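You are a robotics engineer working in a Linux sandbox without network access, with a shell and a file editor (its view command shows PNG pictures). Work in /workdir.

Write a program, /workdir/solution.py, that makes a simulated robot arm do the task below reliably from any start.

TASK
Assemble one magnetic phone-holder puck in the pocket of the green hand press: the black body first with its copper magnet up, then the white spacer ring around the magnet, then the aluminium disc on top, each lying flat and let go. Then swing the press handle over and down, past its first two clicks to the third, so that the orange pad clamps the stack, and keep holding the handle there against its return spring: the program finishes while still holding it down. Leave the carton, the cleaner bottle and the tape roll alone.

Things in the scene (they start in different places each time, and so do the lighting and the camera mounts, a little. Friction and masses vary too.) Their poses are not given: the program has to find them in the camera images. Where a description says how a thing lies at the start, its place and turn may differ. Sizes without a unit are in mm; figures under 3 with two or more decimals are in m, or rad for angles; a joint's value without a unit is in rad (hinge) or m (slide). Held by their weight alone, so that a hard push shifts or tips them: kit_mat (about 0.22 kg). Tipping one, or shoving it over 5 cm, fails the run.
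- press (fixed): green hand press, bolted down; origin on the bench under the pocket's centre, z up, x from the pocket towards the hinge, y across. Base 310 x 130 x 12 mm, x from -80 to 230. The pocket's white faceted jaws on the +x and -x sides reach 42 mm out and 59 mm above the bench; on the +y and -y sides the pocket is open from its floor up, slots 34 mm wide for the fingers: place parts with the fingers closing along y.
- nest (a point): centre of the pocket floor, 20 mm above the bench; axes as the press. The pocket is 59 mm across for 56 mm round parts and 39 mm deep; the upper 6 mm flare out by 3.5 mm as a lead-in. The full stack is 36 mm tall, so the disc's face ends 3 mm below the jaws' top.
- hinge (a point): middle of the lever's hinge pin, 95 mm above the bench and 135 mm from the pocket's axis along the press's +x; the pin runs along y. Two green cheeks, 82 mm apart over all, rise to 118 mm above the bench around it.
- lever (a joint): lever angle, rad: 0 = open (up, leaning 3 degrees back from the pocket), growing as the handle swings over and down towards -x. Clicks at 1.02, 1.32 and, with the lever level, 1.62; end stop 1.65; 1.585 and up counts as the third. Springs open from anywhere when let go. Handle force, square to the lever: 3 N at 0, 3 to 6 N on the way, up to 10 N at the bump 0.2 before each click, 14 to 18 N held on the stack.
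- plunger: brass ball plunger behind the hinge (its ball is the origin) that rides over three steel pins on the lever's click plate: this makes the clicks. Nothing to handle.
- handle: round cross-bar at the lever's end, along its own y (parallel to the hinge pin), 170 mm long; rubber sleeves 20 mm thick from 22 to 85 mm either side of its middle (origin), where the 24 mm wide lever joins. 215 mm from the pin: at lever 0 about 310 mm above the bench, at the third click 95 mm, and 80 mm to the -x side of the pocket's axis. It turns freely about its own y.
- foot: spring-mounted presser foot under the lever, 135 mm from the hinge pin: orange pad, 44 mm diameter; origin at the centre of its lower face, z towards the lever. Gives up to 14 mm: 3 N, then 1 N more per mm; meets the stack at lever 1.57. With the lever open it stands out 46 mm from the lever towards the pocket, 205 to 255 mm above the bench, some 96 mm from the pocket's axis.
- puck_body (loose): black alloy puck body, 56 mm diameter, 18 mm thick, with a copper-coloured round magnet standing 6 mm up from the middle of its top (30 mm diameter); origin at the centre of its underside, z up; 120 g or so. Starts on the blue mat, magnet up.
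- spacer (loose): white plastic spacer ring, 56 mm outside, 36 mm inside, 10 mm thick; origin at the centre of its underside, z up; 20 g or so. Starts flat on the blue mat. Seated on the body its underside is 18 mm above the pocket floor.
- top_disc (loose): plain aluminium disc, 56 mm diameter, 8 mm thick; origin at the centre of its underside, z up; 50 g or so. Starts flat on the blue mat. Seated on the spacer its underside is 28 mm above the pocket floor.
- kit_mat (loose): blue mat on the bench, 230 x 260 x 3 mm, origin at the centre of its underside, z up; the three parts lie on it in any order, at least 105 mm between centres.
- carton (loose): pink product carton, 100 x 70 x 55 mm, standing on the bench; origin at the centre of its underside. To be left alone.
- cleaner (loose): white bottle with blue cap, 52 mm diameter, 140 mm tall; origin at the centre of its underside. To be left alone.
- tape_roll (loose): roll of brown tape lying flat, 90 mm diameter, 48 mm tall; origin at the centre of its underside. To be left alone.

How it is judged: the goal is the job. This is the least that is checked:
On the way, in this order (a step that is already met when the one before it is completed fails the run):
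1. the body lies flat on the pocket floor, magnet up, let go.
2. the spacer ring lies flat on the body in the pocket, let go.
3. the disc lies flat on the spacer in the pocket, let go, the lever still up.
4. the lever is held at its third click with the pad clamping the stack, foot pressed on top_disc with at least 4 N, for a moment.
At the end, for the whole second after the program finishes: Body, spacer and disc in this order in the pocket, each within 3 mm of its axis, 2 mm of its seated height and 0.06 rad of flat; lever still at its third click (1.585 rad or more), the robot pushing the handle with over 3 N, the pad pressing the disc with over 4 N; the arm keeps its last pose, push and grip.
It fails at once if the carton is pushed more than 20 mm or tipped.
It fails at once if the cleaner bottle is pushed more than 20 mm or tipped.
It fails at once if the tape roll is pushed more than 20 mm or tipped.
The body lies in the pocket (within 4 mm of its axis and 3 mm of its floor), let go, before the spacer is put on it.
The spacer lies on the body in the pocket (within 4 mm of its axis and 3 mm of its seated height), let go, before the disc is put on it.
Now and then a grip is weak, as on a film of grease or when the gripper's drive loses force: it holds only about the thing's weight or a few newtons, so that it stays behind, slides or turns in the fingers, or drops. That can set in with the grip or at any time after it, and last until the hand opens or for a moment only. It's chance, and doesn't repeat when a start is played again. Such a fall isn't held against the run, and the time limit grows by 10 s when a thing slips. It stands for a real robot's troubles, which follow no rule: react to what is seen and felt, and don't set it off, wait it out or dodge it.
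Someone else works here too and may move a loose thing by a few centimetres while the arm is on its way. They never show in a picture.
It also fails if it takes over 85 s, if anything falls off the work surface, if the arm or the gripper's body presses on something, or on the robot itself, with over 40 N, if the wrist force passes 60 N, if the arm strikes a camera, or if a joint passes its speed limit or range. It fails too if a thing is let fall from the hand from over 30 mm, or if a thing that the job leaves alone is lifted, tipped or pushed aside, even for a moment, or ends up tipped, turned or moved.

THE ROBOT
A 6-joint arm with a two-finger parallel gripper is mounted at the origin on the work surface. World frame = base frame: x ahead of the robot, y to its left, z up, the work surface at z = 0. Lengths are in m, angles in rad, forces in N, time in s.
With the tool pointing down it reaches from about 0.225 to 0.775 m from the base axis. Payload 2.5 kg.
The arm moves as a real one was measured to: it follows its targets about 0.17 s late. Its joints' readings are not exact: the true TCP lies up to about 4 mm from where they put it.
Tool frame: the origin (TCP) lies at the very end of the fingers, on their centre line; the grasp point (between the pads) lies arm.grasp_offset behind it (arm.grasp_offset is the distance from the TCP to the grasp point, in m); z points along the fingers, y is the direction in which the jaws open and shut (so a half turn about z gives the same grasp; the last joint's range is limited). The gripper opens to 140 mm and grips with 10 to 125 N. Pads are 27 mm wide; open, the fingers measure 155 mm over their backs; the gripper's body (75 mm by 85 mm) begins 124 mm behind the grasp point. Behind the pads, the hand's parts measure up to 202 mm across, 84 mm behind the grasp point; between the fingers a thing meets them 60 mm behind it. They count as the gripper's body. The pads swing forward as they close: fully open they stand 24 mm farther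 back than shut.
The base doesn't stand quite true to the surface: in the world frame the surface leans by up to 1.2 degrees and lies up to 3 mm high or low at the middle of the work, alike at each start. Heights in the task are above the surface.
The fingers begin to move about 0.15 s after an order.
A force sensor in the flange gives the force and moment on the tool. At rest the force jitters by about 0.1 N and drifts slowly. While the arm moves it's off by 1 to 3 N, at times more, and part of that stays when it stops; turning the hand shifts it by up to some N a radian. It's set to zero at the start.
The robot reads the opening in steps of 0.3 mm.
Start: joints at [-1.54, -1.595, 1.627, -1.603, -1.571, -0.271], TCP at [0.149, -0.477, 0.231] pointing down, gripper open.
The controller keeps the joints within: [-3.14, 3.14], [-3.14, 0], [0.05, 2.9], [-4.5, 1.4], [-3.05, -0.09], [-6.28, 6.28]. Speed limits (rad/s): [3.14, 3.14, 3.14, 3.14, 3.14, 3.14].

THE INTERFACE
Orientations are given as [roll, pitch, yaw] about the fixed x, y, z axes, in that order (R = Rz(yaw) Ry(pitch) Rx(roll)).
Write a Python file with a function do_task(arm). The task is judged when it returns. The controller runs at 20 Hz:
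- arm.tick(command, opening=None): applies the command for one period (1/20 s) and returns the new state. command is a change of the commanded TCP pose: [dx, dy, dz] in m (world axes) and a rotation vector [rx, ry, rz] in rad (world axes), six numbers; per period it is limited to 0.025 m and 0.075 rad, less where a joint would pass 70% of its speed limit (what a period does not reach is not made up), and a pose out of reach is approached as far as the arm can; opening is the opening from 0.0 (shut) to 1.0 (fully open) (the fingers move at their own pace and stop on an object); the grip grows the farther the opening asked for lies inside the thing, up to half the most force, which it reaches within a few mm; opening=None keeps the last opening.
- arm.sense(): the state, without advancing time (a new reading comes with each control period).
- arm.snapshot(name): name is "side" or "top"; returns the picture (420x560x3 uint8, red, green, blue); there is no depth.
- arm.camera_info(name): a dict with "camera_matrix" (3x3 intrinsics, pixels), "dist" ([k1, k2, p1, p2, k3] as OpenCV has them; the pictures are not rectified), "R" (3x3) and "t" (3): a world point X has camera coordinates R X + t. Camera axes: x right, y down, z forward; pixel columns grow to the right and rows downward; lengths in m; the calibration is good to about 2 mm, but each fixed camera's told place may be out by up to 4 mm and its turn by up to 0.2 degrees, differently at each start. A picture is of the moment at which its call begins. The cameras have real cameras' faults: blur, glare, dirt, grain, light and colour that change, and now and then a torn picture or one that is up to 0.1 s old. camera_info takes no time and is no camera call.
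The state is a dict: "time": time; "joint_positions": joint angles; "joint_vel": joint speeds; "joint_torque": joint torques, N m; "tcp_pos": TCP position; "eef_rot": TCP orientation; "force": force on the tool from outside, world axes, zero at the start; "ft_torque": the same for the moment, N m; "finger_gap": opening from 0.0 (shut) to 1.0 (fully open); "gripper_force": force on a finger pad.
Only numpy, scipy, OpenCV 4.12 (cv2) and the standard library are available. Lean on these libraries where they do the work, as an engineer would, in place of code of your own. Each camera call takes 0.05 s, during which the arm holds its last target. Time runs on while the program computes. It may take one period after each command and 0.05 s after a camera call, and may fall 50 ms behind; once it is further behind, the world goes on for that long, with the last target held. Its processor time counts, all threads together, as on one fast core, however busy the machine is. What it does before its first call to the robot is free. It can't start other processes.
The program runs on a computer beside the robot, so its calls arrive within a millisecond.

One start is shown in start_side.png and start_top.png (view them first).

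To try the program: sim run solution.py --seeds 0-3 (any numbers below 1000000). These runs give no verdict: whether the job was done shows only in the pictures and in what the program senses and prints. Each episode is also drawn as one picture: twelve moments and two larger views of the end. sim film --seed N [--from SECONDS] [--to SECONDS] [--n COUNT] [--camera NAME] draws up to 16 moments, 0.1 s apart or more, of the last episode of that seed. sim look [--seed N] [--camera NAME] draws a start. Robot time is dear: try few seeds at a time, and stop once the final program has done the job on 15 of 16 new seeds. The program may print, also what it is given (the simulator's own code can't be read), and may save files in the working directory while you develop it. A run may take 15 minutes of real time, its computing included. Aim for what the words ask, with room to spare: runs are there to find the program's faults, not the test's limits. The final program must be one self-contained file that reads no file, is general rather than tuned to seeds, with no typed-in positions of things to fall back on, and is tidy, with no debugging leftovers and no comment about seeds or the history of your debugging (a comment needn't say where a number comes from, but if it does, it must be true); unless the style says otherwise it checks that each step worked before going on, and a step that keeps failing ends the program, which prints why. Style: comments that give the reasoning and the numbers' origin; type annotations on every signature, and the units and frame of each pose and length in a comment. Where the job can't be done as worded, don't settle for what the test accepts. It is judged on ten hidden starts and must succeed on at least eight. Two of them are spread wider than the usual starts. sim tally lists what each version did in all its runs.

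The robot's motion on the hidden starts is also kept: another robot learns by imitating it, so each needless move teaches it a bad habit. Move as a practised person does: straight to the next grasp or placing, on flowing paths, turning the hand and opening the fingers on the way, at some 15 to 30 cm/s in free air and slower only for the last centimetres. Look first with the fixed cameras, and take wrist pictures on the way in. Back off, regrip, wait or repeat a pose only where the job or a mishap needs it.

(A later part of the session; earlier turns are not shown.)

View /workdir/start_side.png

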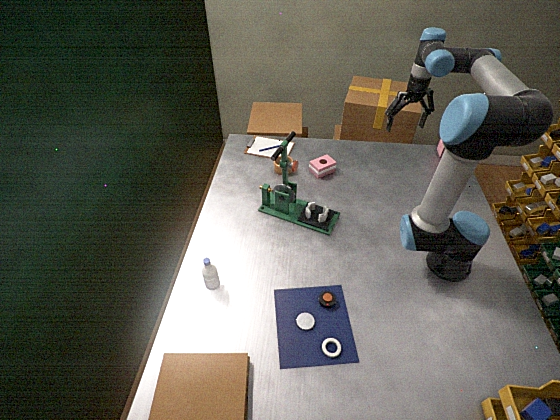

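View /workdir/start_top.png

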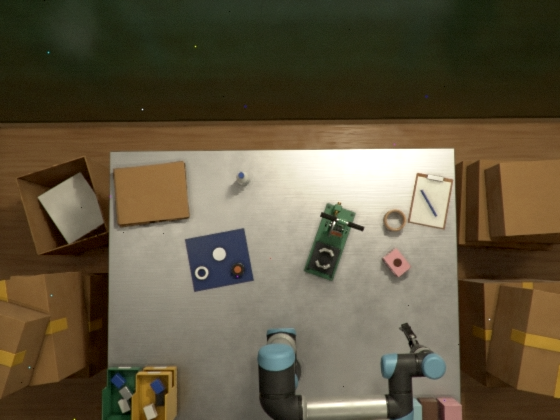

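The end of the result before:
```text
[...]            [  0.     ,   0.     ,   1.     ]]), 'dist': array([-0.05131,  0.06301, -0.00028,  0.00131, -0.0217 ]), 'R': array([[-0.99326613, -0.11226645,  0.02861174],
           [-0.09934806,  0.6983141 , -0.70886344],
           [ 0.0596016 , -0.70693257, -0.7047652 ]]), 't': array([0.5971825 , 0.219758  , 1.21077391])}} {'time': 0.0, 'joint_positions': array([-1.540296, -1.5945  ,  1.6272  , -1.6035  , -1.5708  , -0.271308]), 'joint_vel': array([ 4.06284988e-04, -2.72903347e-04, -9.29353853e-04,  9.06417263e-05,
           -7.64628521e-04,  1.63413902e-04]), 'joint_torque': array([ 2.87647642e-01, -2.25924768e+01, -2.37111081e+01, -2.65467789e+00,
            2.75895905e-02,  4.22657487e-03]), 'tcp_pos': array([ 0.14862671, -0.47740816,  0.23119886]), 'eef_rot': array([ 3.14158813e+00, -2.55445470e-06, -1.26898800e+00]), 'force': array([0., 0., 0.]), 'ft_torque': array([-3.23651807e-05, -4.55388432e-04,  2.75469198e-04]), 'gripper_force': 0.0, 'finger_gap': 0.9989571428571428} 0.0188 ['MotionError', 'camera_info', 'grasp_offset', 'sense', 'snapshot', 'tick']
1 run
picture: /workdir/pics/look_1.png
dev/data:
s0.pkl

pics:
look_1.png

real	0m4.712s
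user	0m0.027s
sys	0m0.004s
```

```bash
cd /workdir; for s in 2 3 4 5 6 7 8 9 10 11 12; do sim look --seed $s >/dev/null; done; sim look --seed 1 --camera top; python3 -c "
import cv2,glob
for f in sorted(glob.glob('pics/*')): print(f,cv2.imread(f).shape)"; sim tally
```

View /workdir/pics/look_2.png

```text
picture: /workdir/pics/look_13.png
pics/look_1.png (420, 560, 3)
pics/look_10.png (420, 560, 3)
pics/look_11.png (420, 560, 3)
pics/look_12.png (420, 560, 3)
pics/look_13.png (420, 560, 3)
pics/look_2.png (420, 560, 3)
pics/look_3.png (420, 560, 3)
pics/look_4.png (420, 560, 3)
pics/look_5.png (420, 560, 3)
pics/look_6.png (420, 560, 3)
pics/look_7.png (420, 560, 3)
pics/look_8.png (420, 560, 3)
pics/look_9.png (420, 560, 3)
version 1, dev/grab.py: 1 runs, on seeds 0; peak wrist force 0 N, highest fall 0 mm, largest shift of a thing to be left alone 0 mm
The program as it stands hasn't run.
```

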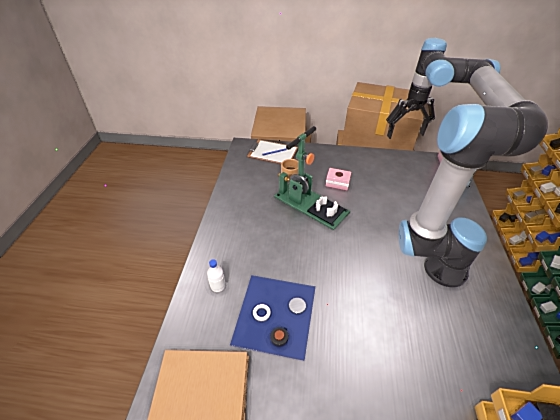

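```bash
cd /workdir; mkdir -p dev/looks; rm pics/*; for s in $(seq 0 23); do for c in top side; do f=$(sim look --seed $s --camera $c | awk '{print $2}'); mv $f dev/looks/${c}_$s.png; done; done
python3 -c "
import cv2,numpy as np
for c,(y0,y1,x0,x1) in (('top',(140,400,110,460)),('side',(110,410,130,480))):
    ims=[cv2.imread(f'dev/looks/{c}_{s}.png')[y0:y1,x0:x1] for s in range(24)]
    cv2.imwrite(f'/tmp/{c}.png',np.vstack([np.hstack(ims[i*6:i*6+6]) for i in range(4)]))
"
```

View /tmp/top.png

View /tmp/side.png

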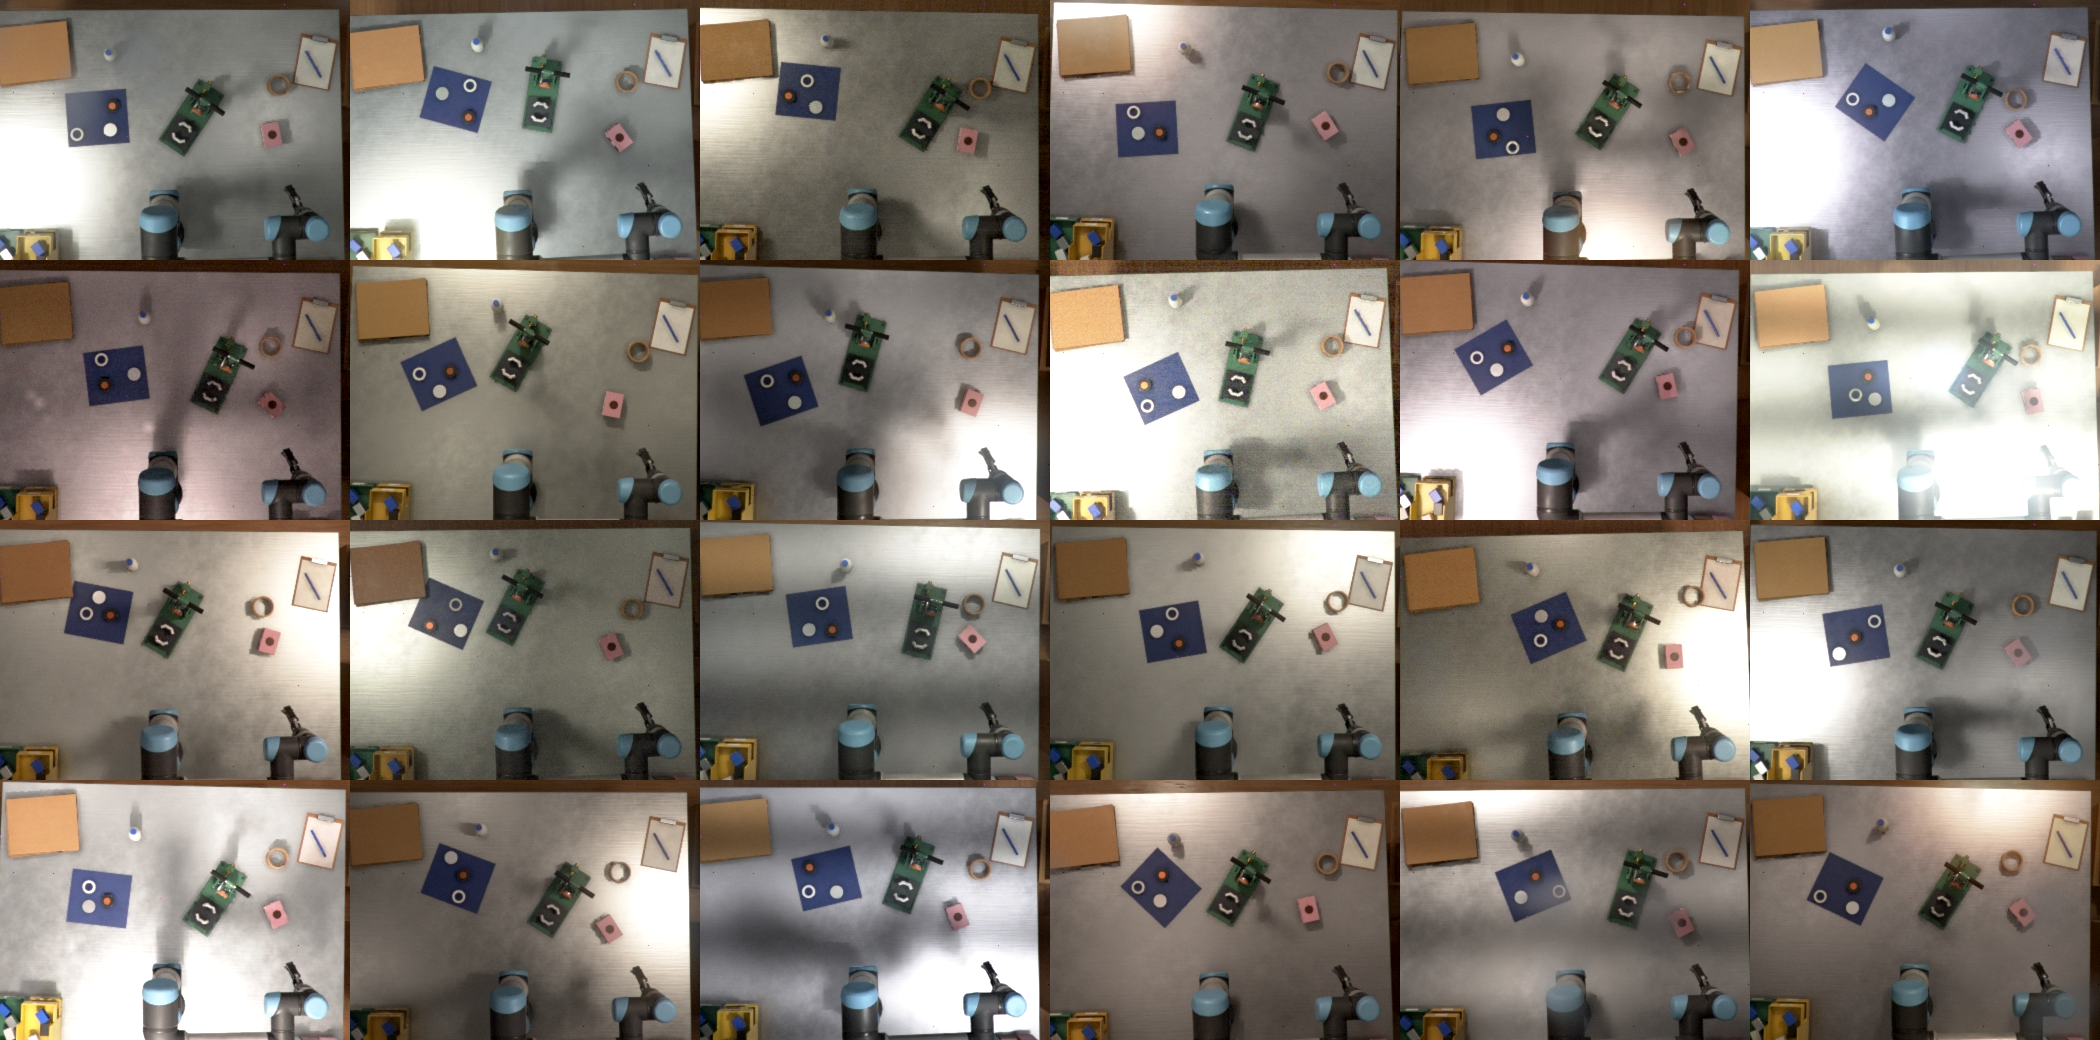

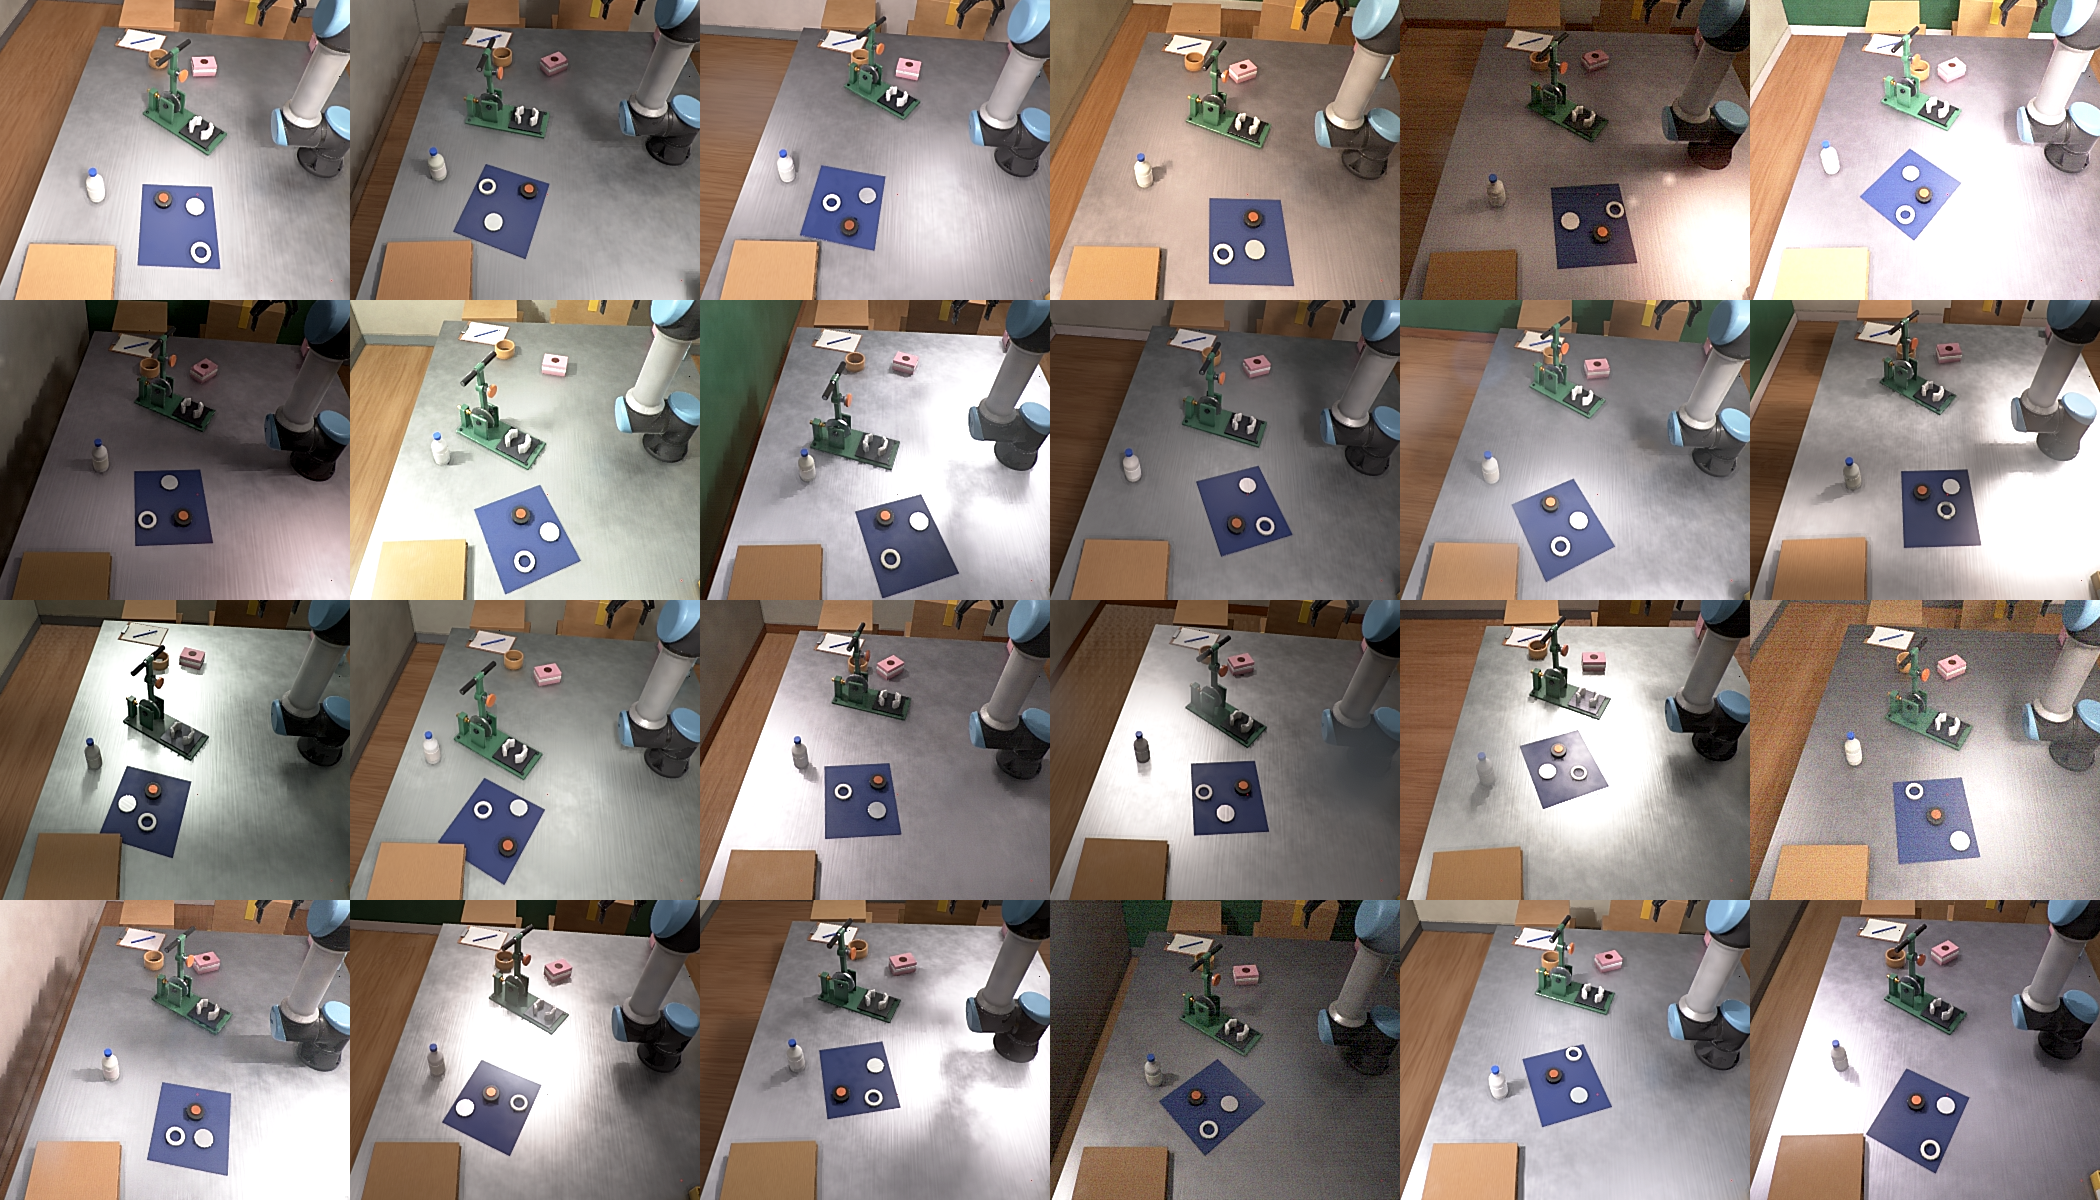

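```bash
cd /workdir; cat > dev/grab.py <<'E'
import numpy as np, pickle, time, os
def do_task(arm):
    d={'info':{n:arm.camera_info(n) for n in('top','side')},'state':arm.sense(),'go':arm.grasp_offset}
    d['img']={n:[arm.snapshot(n) for _ in range(3)] for n in ('top','side')}
    k=time.time_ns()
    pickle.dump(d,open(f'/workdir/dev/data/t{k}.pkl','wb'))
    print(k)
E
sim run dev/grab.py --seeds 1-19 > /tmp/out.txt; python3 - <<'E'
import re,os
t=open('/tmp/out.txt').read()
for s,k in re.findall(r'seed (\d+):.*?printed:\s+(\d+)',t,re.S): os.rename(f'/workdir/dev/data/t{k}.pkl',f'/workdir/dev/data/s{s}.pkl')
import pickle,numpy as np
np.set_printoptions(precision=4,suppress=True)
for s in range(20):
    d=pickle.load(open(f'/workdir/dev/data/s{s}.pkl','rb'))
    print(s,[(-d['info'][n]['R'].T@d['info'][n]['t'],d['info'][n]['camera_matrix'][0,0]) for n in('top','side')],d['state']['tcp_pos'])
E
head -8 /tmp/out.txt; ls pics
```

```text
0 [(array([ 0.5185, -0.0436,  2.2688]), np.float64(532.35)), (array([0.5428, 0.7695, 0.992 ]), np.float64(342.83375))] [ 0.1486 -0.4774  0.2312]
1 [(array([ 0.5029, -0.0342,  2.2924]), np.float64(532.35)), (array([0.5422, 0.7843, 1.0073]), np.float64(342.83375))] [ 0.1486 -0.4774  0.2312]
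2 [(array([ 0.5125, -0.0168,  2.297 ]), np.float64(532.35)), (array([0.5391, 0.7861, 1.0292]), np.float64(342.83375))] [ 0.1486 -0.4774  0.2312]
3 [(array([ 0.5268, -0.0329,  2.2958]), np.float64(532.35)), (array([0.5224, 0.7915, 0.9921]), np.float64(342.83375))] [ 0.1486 -0.4774  0.2312]
4 [(array([ 0.5051, -0.0463,  2.2943]), np.float64(532.35)), (array([0.5578, 0.7567, 1.0213]), np.float64(342.83375))] [ 0.1486 -0.4774  0.2312]
5 [(array([ 0.5135, -0.0223,  2.2823]), np.float64(532.35)), (array([0.5257, 0.782 , 1.0104]), np.float64(342.83375))] [ 0.1486 -0.4774  0.2312]
6 [(array([ 0.5413, -0.0488,  2.2827]), np.float64(532.35)), (array([0.544 , 0.7696, 1.0039]), np.float64(342.83375))] [ 0.1486 -0.4774  0.2312]
7 [(array([ 0.5023, -0.042 ,  2.2746]), np.float64(532.35)), (array([0.5259, 0.7647, 1.0108]), np.float64(342.83375))] [ 0.1486 -0.4774  0.2312]
8 [(array([ 0.5332, -0.0242,  2.2867]), np.float64(532.35)), (array([0.5575, 0.7728, 1.0299]), np.float64(342.83375))] [ 0.1486 -0.4774  0.2312]
9 [(array([ 0.5119, -0.0351,  2.2953]), np.float64(532.35)), (array([0.5567, 0.7853, 1.0152]), np.float64(342.83375))] [ 0.1486 -0.4774  0.2312]
10 [(array([ 0.5396, -0.0399,  2.2999]), np.float64(532.35)), (array([0.5584, 0.788 , 1.0281]), np.float64(342.83375))] [ 0.1486 -0.4774  0.2312]
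11 [(array([ 0.511 , -0.0414,  2.3013]), np.float64(532.35)), (array([0.5495, 0.7675, 1.0323]), np.float64(342.83375))] [ 0.1486 -0.4774  0.2312]
12 [(array([ 0.5222, -0.025 ,  2.2836]), np.float64(532.35)), (array([0.5271, 0.7857, 1.024 ]), np.float64(342.83375))] [ 0.1486 -0.4774  0.2312]
13 [(array([ 0.5379, -0.0372,  2.2958]), np.float64(532.35)), (array([0.5311, 0.7748, 1.0214]), np.float64(342.83375))] [ 0.1486 -0.4774  0.2312]
14 [(array([ 0.5342, -0.0354,  2.2877]), np.float64(532.35)), (array([0.5346, 0.7662, 1.0099]), np.float64(342.83375))] [ 0.1486 -0.4774  0.2312]
15 [(array([ 0.5092, -0.0291,  2.2954]), np.float64(532.35)), (array([0.5382, 0.7799, 1.0218]), np.float64(342.83375))] [ 0.1486 -0.4774  0.2312]
16 [(array([ 0.5138, -0.0547,  2.292 ]), np.float64(532.35)), (array([0.5599, 0.7592, 0.9944]), np.float64(342.83375))] [ 0.1486 -0.4774  0.2312]
17 [(array([ 0.5418, -0.0222,  2.2809]), np.float64(532.35)), (array([0.5394, 0.7612, 0.9938]), np.float64(342.83375))] [ 0.1486 -0.4774  0.2312]
18 [(array([ 0.5228, -0.0505,  2.2939]), np.float64(532.35)), (array([0.5323, 0.7789, 1.0247]), np.float64(342.83375))] [ 0.1486 -0.4774  0.2312]
19 [(array([ 0.5348, -0.0425,  2.2919]), np.float64(532.35)), (array([0.5421, 0.7706, 1.0134]), np.float64(342.83375))] [ 0.1486 -0.4774  0.2312]
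seed 1: ran (1.6 s)
  peaks (forces smoothed over 0.04 s; joint_speed as a share of its limit): {'wrist_N': 0.02, 'joint_speed': 0.0}
  printed:
    1799224130361221316
seed 2: ran (1.6 s)
  peaks (forces smoothed over 0.04 s; joint_speed as a share of its limit): {'wrist_N': 0.02, 'joint_speed': 0.0}
  printed:
    1799224130203958984
```

```bash
cd /workdir; cat > dev/v0.py <<'E'
import numpy as np, cv2, pickle
np.set_printoptions(precision=4,suppress=True,linewidth=160)
class Cam:
    def __init__(s,i):
        s.K=np.array(i['camera_matrix']);s.d=np.array(i['dist']);s.R=np.array(i['R']);s.t=np.array(i['t']);s.C=-s.R.T@s.t
    def proj(s,P):
        q=P@s.R.T+s.t;x=q[...,0]/q[...,2];y=q[...,1]/q[...,2];r=x*x+y*y;k1,k2,p1,p2,k3=s.d
        g=1+r*(k1+r*(k2+r*k3))
        return np.stack([s.K[0,0]*(x*g+2*p1*x*y+p2*(r+2*x*x))+s.K[0,2],s.K[1,1]*(y*g+p1*(r+2*y*y)+2*p2*x*y)+s.K[1,2]],-1)
def load(s):
    d=pickle.load(open(f'/workdir/dev/data/s{s}.pkl','rb'))
    return {n:Cam(d['info'][n]) for n in d['info']},{n:np.median(np.array(d['img'][n]),0).astype(np.float32) for n in d['img']},d
def rect(c,im,P,interp=cv2.INTER_LINEAR):
    u=c.proj(P).astype(np.float32);return cv2.remap(im,u[...,0],u[...,1],interp)
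def grid(x0,x1,y0,y1,st,z):
    X,Y=np.meshgrid(np.arange(x0,x1,st),np.arange(y0,y1,st));return np.stack([X,Y,X*0+z],-1)
E
cat > /tmp/a.py <<'E'
import sys;sys.path.insert(0,'dev')
from v0 import *
out=[]
for s in (0,1,3,9):
    c,im,d=load(s)
    P=grid(.25,.85,-.4,.45,.001,.008)
    out.append(np.vstack([rect(c[n],im[n],P,cv2.INTER_CUBIC) for n in('top','side')]))
cv2.imwrite('/tmp/a.png',np.hstack(out)[...,::-1])
c,im,d=load(9)
cv2.imwrite('/tmp/b.png',np.vstack([np.hstack([cv2.resize(i[y:y+130,x:x+130],None,fx=5,fy=5,interpolation=cv2.INTER_NEAREST) for i in d['img'][n]]) for n,x,y in(('top',240,185),('side',240,135))])[...,::-1])
E
python3 /tmp/a.py
```

View /tmp/a.png

View /tmp/b.png

```text
[ WARN:0@0.503] global loadsave.cpp:1063 imwrite_ Unsupported depth image for selected encoder is fallbacked to CV_8U.
```

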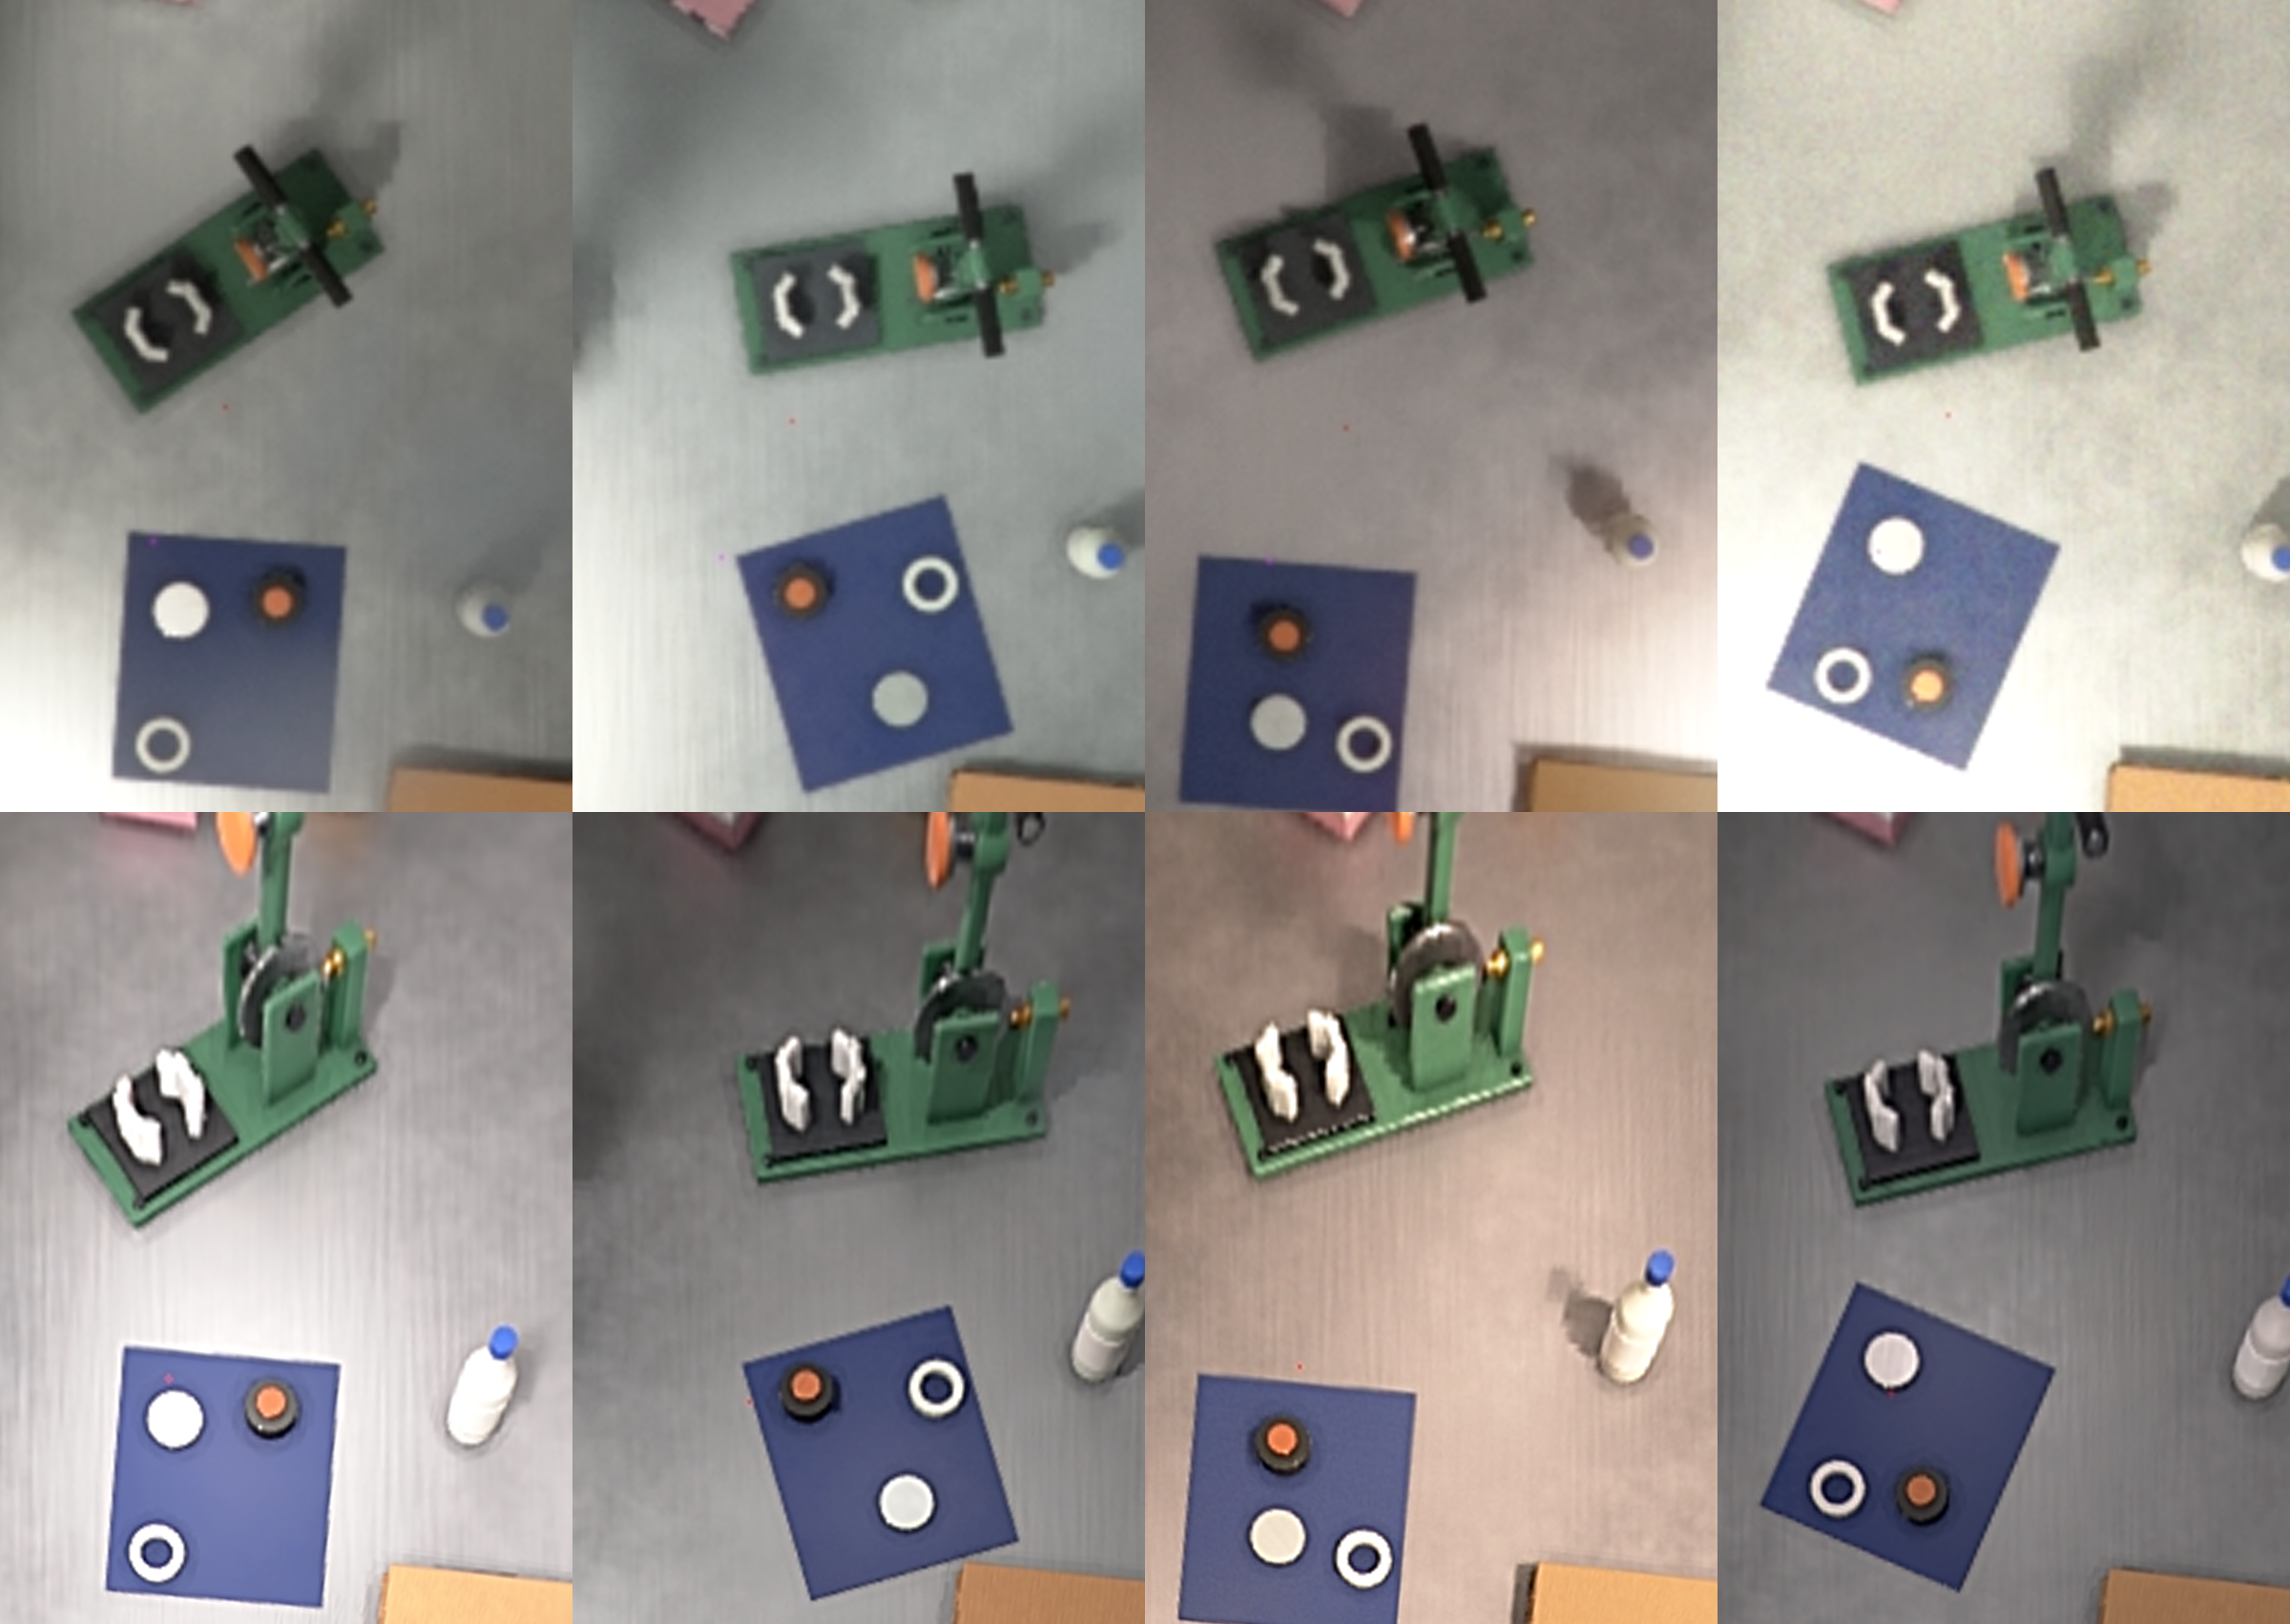

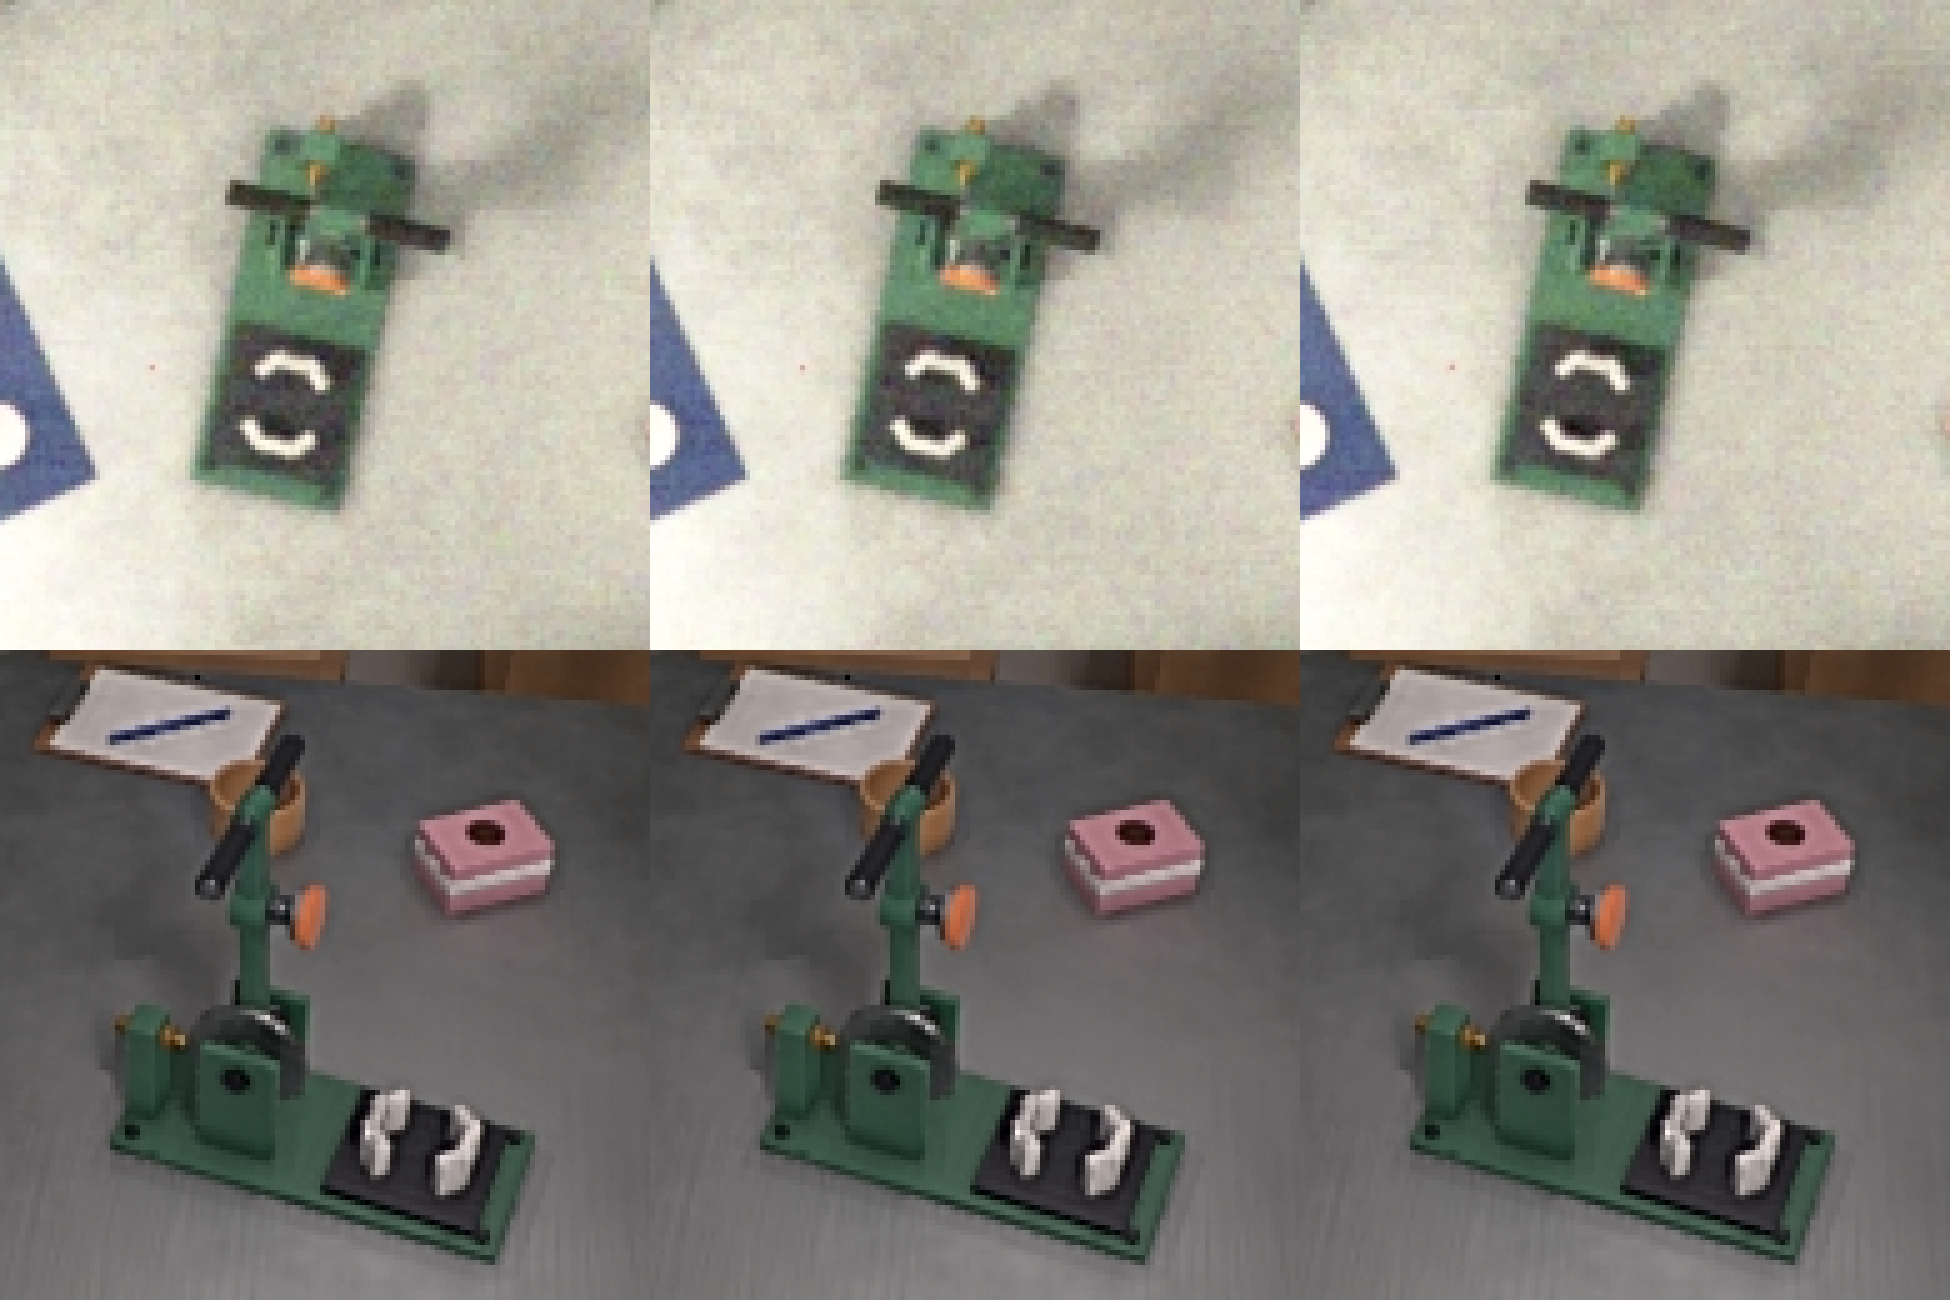

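```bash
cd /workdir; cat > dev/v1.py <<'E'
from v0 import *
import time
cv2.setNumThreads(1)
def rz(a): c,s=np.cos(a),np.sin(a);return np.array([[c,-s,0],[s,c,0],[0,0,1]])
def box(x0,x1,y0,y1,z0,z1): return np.array([[x,y,z] for x in(x0,x1) for y in(y0,y1) for z in(z0,z1)],float)/1000
def cyl(r,z0,z1):
    a=np.linspace(0,2*np.pi,24,endpoint=False)
    return np.array([[r*np.cos(t),r*np.sin(t),z] for z in(z0,z1) for t in a])/1000
SS=6
def render(cam,solids,R,p,roi,blur=.7):
    x0,y0,w,h=roi
    lab=np.zeros((h*SS,w*SS),np.uint8)
    for l,v in solids:
        u=(cam.proj(v@R.T+p)-[x0-.5,y0-.5])*SS-.5
        cv2.fillConvexPoly(lab,cv2.convexHull(np.round(u*16).astype(np.int32)),l,8,4)
    n=max(l for l,_ in solids)+1
    return np.stack([cv2.GaussianBlur(cv2.resize(cv2.compare(lab,l,cv2.CMP_EQ),(w,h),interpolation=cv2.INTER_AREA).astype(np.float32)/255,(0,0),blur).ravel() for l in range(n)],1)
def fit(cam,im,solids,region,p,yaw,free,it=8,T=np.eye(3),show=False):
    q=np.array([0,0,0.,yaw]);steps=np.array([.001,.001,.001,.01])
    for i in range(it):
        P=p+T@q[:3]
        u=cam.proj(region@(T@rz(q[3])).T+P)
        x0,y0=np.floor(u.min(0)).astype(int)-2;x1,y1=np.ceil(u.max(0)).astype(int)+3
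        roi=(x0,y0,x1-x0,y1-y0)
        m=np.zeros((y1-y0,x1-x0),np.uint8);cv2.fillConvexPoly(m,cv2.convexHull(np.round(u-[x0,y0]).astype(np.int32)),1);m=m.ravel()>0
        Y=im[y0:y1,x0:x1].reshape(-1,3)[m]
        f=lambda q:render(cam,solids,T@rz(q[3]),p+T@q[:3],roi)[m]
        A=f(q);w=np.ones(len(Y))
        for k in range(2):
            col=np.linalg.solve((A.T*w)@A+1e-2*np.eye(A.shape[1]),(A.T*w)@Y+1e-2*Y.mean(0))
            r=Y-A@col;e=np.linalg.norm(r,axis=1);w=1/(1+(e/(3*np.median(e)+.15*Y.std()))**2)
        J=np.stack([(f(q+np.eye(4)[j]*steps[j])-f(q-np.eye(4)[j]*steps[j]))@col/2 for j in free],-1)
        sw=np.sqrt(w)[:,None]
        d=np.linalg.lstsq((J*sw[...,None]).reshape(-1,len(free)),(r*sw).ravel(),rcond=None)[0]
        q[free]+=np.clip(1.3*d,-4,4)*steps[free]
        if abs(d).max()<.08:break
    sc=1-(r**2).sum()/((Y-Y.mean(0))**2).sum()
    if show:
        a=im[y0:y1,x0:x1].copy();b=a.copy().reshape(-1,3);b[m]=A@col
        return p+T@q[:3],q[3],sc,np.hstack([a,b.reshape(a.shape)])
    return p+T@q[:3],q[3],sc
def jaws(ang=.63,hw=10,r0=29.5,r1=41,rt=33):
    s=[];k=0
    for a in sorted([b+c for b in(0,np.pi) for c in(-ang,0,ang)],key=np.sin):
        s.append((3+k,np.vstack([box(r0,r1,-hw,hw,20,53),box(rt,r1,-hw,hw,59,59)])@rz(a).T));k+=1
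        s.append((9,box(rt,r1,-hw,hw,59,59)@rz(a).T))
    return s
def press(**k):
    s=[(11,box(-80,230,-65,65,0,12)),(1,box(-80,230,-65,65,12,12)),(2,box(-62,62,-55,55,12,20))]+jaws(**k)
    s+=[(1,box(105,165,-41,41,12,118)),(1,box(125,155,-12,12,95,310))]
    for sg in(-1,1): s.append((10,cyl(10,22*sg,85*sg)[:,[0,2,1]]+[.146,0,.310]))
    return s
def coarse_press(cam,im):
    st=.008;P=grid(.1,1.,-.6,.6,st,.012);r=rect(cam,cv2.GaussianBlur(im,(0,0),.8),P)
    g=(r[...,1]-(r[...,0]+r[...,2])/2)/(r.sum(-1)+60);g=np.clip(g,0,.15).astype(np.float32)
    g=np.clip((r[...,1]-np.maximum(r[...,0],r[...,2]))/(r.sum(-1)+60),0,.1).astype(np.float32)
    n=24;X,Y=np.meshgrid(*[np.arange(-n,n+1)*st]*2);best=(-1,)
    for a in np.arange(-np.pi,np.pi,np.radians(6)):
        x=X*np.cos(a)+Y*np.sin(a)+.075;y=-X*np.sin(a)+Y*np.cos(a)
        t=((abs(x-.075)<.155)&(abs(y)<.065)&~((abs(x)<.06)&(abs(y)<.055))).astype(np.float32)
        _,v,_,l=cv2.minMaxLoc(cv2.matchTemplate(g,cv2.GaussianBlur(t,(0,0),.7),cv2.TM_CCOEFF))
        if v>best[0]:best=(v,a,P[l[1]+n,l[0]+n]-[.075*np.cos(a),.075*np.sin(a),.012])
    return best
if __name__=='__main__':
    out=[];res={}
    for s in range(20):
        c,im,d=load(s);t=time.time();v,a,p=coarse_press(c['top'],im['top']);t1=time.time()
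        p1,a1,sc,sh=fit(c['top'],im['top'],press(),box(-100,250,-95,95,0,0),p,a,[0,1,3],12,show=True)
        print(s,round(v,2),p,round(a,3),p1,round(a1,3),round(sc,2),round(t1-t,2),round(time.time()-t1,2));res[s]=(p1,a1)
        out.append(rect(c['top'],im['top'],grid(-.1,.26,-.1,.1,.0005,.059)@rz(a1).T+p1,cv2.INTER_CUBIC))
    pickle.dump(res,open('/tmp/press.pkl','wb'))
    m=np.mean(out,0);m[::20,::20]=(255,0,0)
    cv2.imwrite('/tmp/a.png',cv2.resize(m,None,fx=2,fy=2)[...,::-1].clip(0,255).astype(np.uint8))
E
python3 dev/v1.py
```

View /tmp/a.png

```text
0 16.67 [ 0.4313 -0.0599  0.    ] -0.628 [ 0.4282 -0.0653  0.    ] -0.595 0.81 0.02 0.2
1 13.95 [ 0.5066 -0.0804  0.    ] -0.209 [ 0.508  -0.0859  0.    ] -0.175 0.74 0.01 0.35
2 19.5 [ 0.443  -0.2425  0.    ] -0.524 [ 0.4464 -0.2398  0.    ] -0.565 0.77 0.01 0.24
3 17.04 [ 0.4207 -0.1128  0.    ] -0.314 [ 0.4204 -0.1117  0.    ] -0.346 0.74 0.01 0.12
4 16.1 [ 0.459  -0.1145  0.    ] -0.524 [ 0.4575 -0.1144  0.    ] -0.552 0.79 0.01 0.57
5 10.33 [ 0.4635 -0.1775  0.    ] -0.419 [ 0.4638 -0.1765  0.    ] -0.477 0.75 0.01 0.22
6 10.66 [ 0.4315 -0.1935  0.    ] -0.419 [ 0.4352 -0.1965  0.    ] -0.429 0.77 0.01 0.18
7 14.62 [0.531  0.0455 0.    ] -0.524 [0.5288 0.0405 0.    ] -0.504 0.79 0.01 0.43
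8 17.83 [0.5066 0.0236 0.    ] -0.209 [0.5109 0.0223 0.    ] -0.229 0.8 0.01 0.27
9 16.69 [ 0.4586 -0.0804  0.    ] -0.209 [ 0.4587 -0.0802  0.    ] -0.256 0.8 0.01 0.19
10 11.8 [ 0.499  -0.2345  0.    ] -0.524 [ 0.496  -0.2372  0.    ] -0.53 0.8 0.01 0.24
11 4.78 [ 0.709  -0.3655  0.    ] 2.618 [ 0.7049 -0.3632  0.    ] 2.616 0.43 0.01 0.56
12 13.18 [0.499  0.0135 0.    ] -0.524 [0.4986 0.0119 0.    ] -0.506 0.81 0.01 0.2
13 16.29 [0.555  0.0615 0.    ] -0.524 [0.5555 0.0525 0.    ] -0.492 0.75 0.01 0.33
14 9.1 [ 0.4586 -0.2324  0.    ] -0.209 [ 0.4612 -0.2324  0.    ] -0.211 0.77 0.01 0.23
15 9.6 [ 0.4633 -0.0839  0.    ] -0.628 [ 0.4638 -0.0835  0.    ] -0.583 0.79 0.01 0.59
16 7.5 [ 0.4395 -0.2015  0.    ] -0.419 [ 0.4447 -0.1985  0.    ] -0.418 0.72 0.01 0.32
17 15.9 [ 0.4315 -0.0575  0.    ] -0.419 [ 0.4342 -0.0604  0.    ] -0.443 0.73 0.01 0.28
18 14.36 [ 0.395  -0.1465  0.    ] -0.524 [ 0.4001 -0.1441  0.    ] -0.573 0.73 0.01 0.43
19 7.74 [ 0.427  -0.1465  0.    ] -0.524 [ 0.4257 -0.1427  0.    ] -0.547 0.68 0.01 0.24
```

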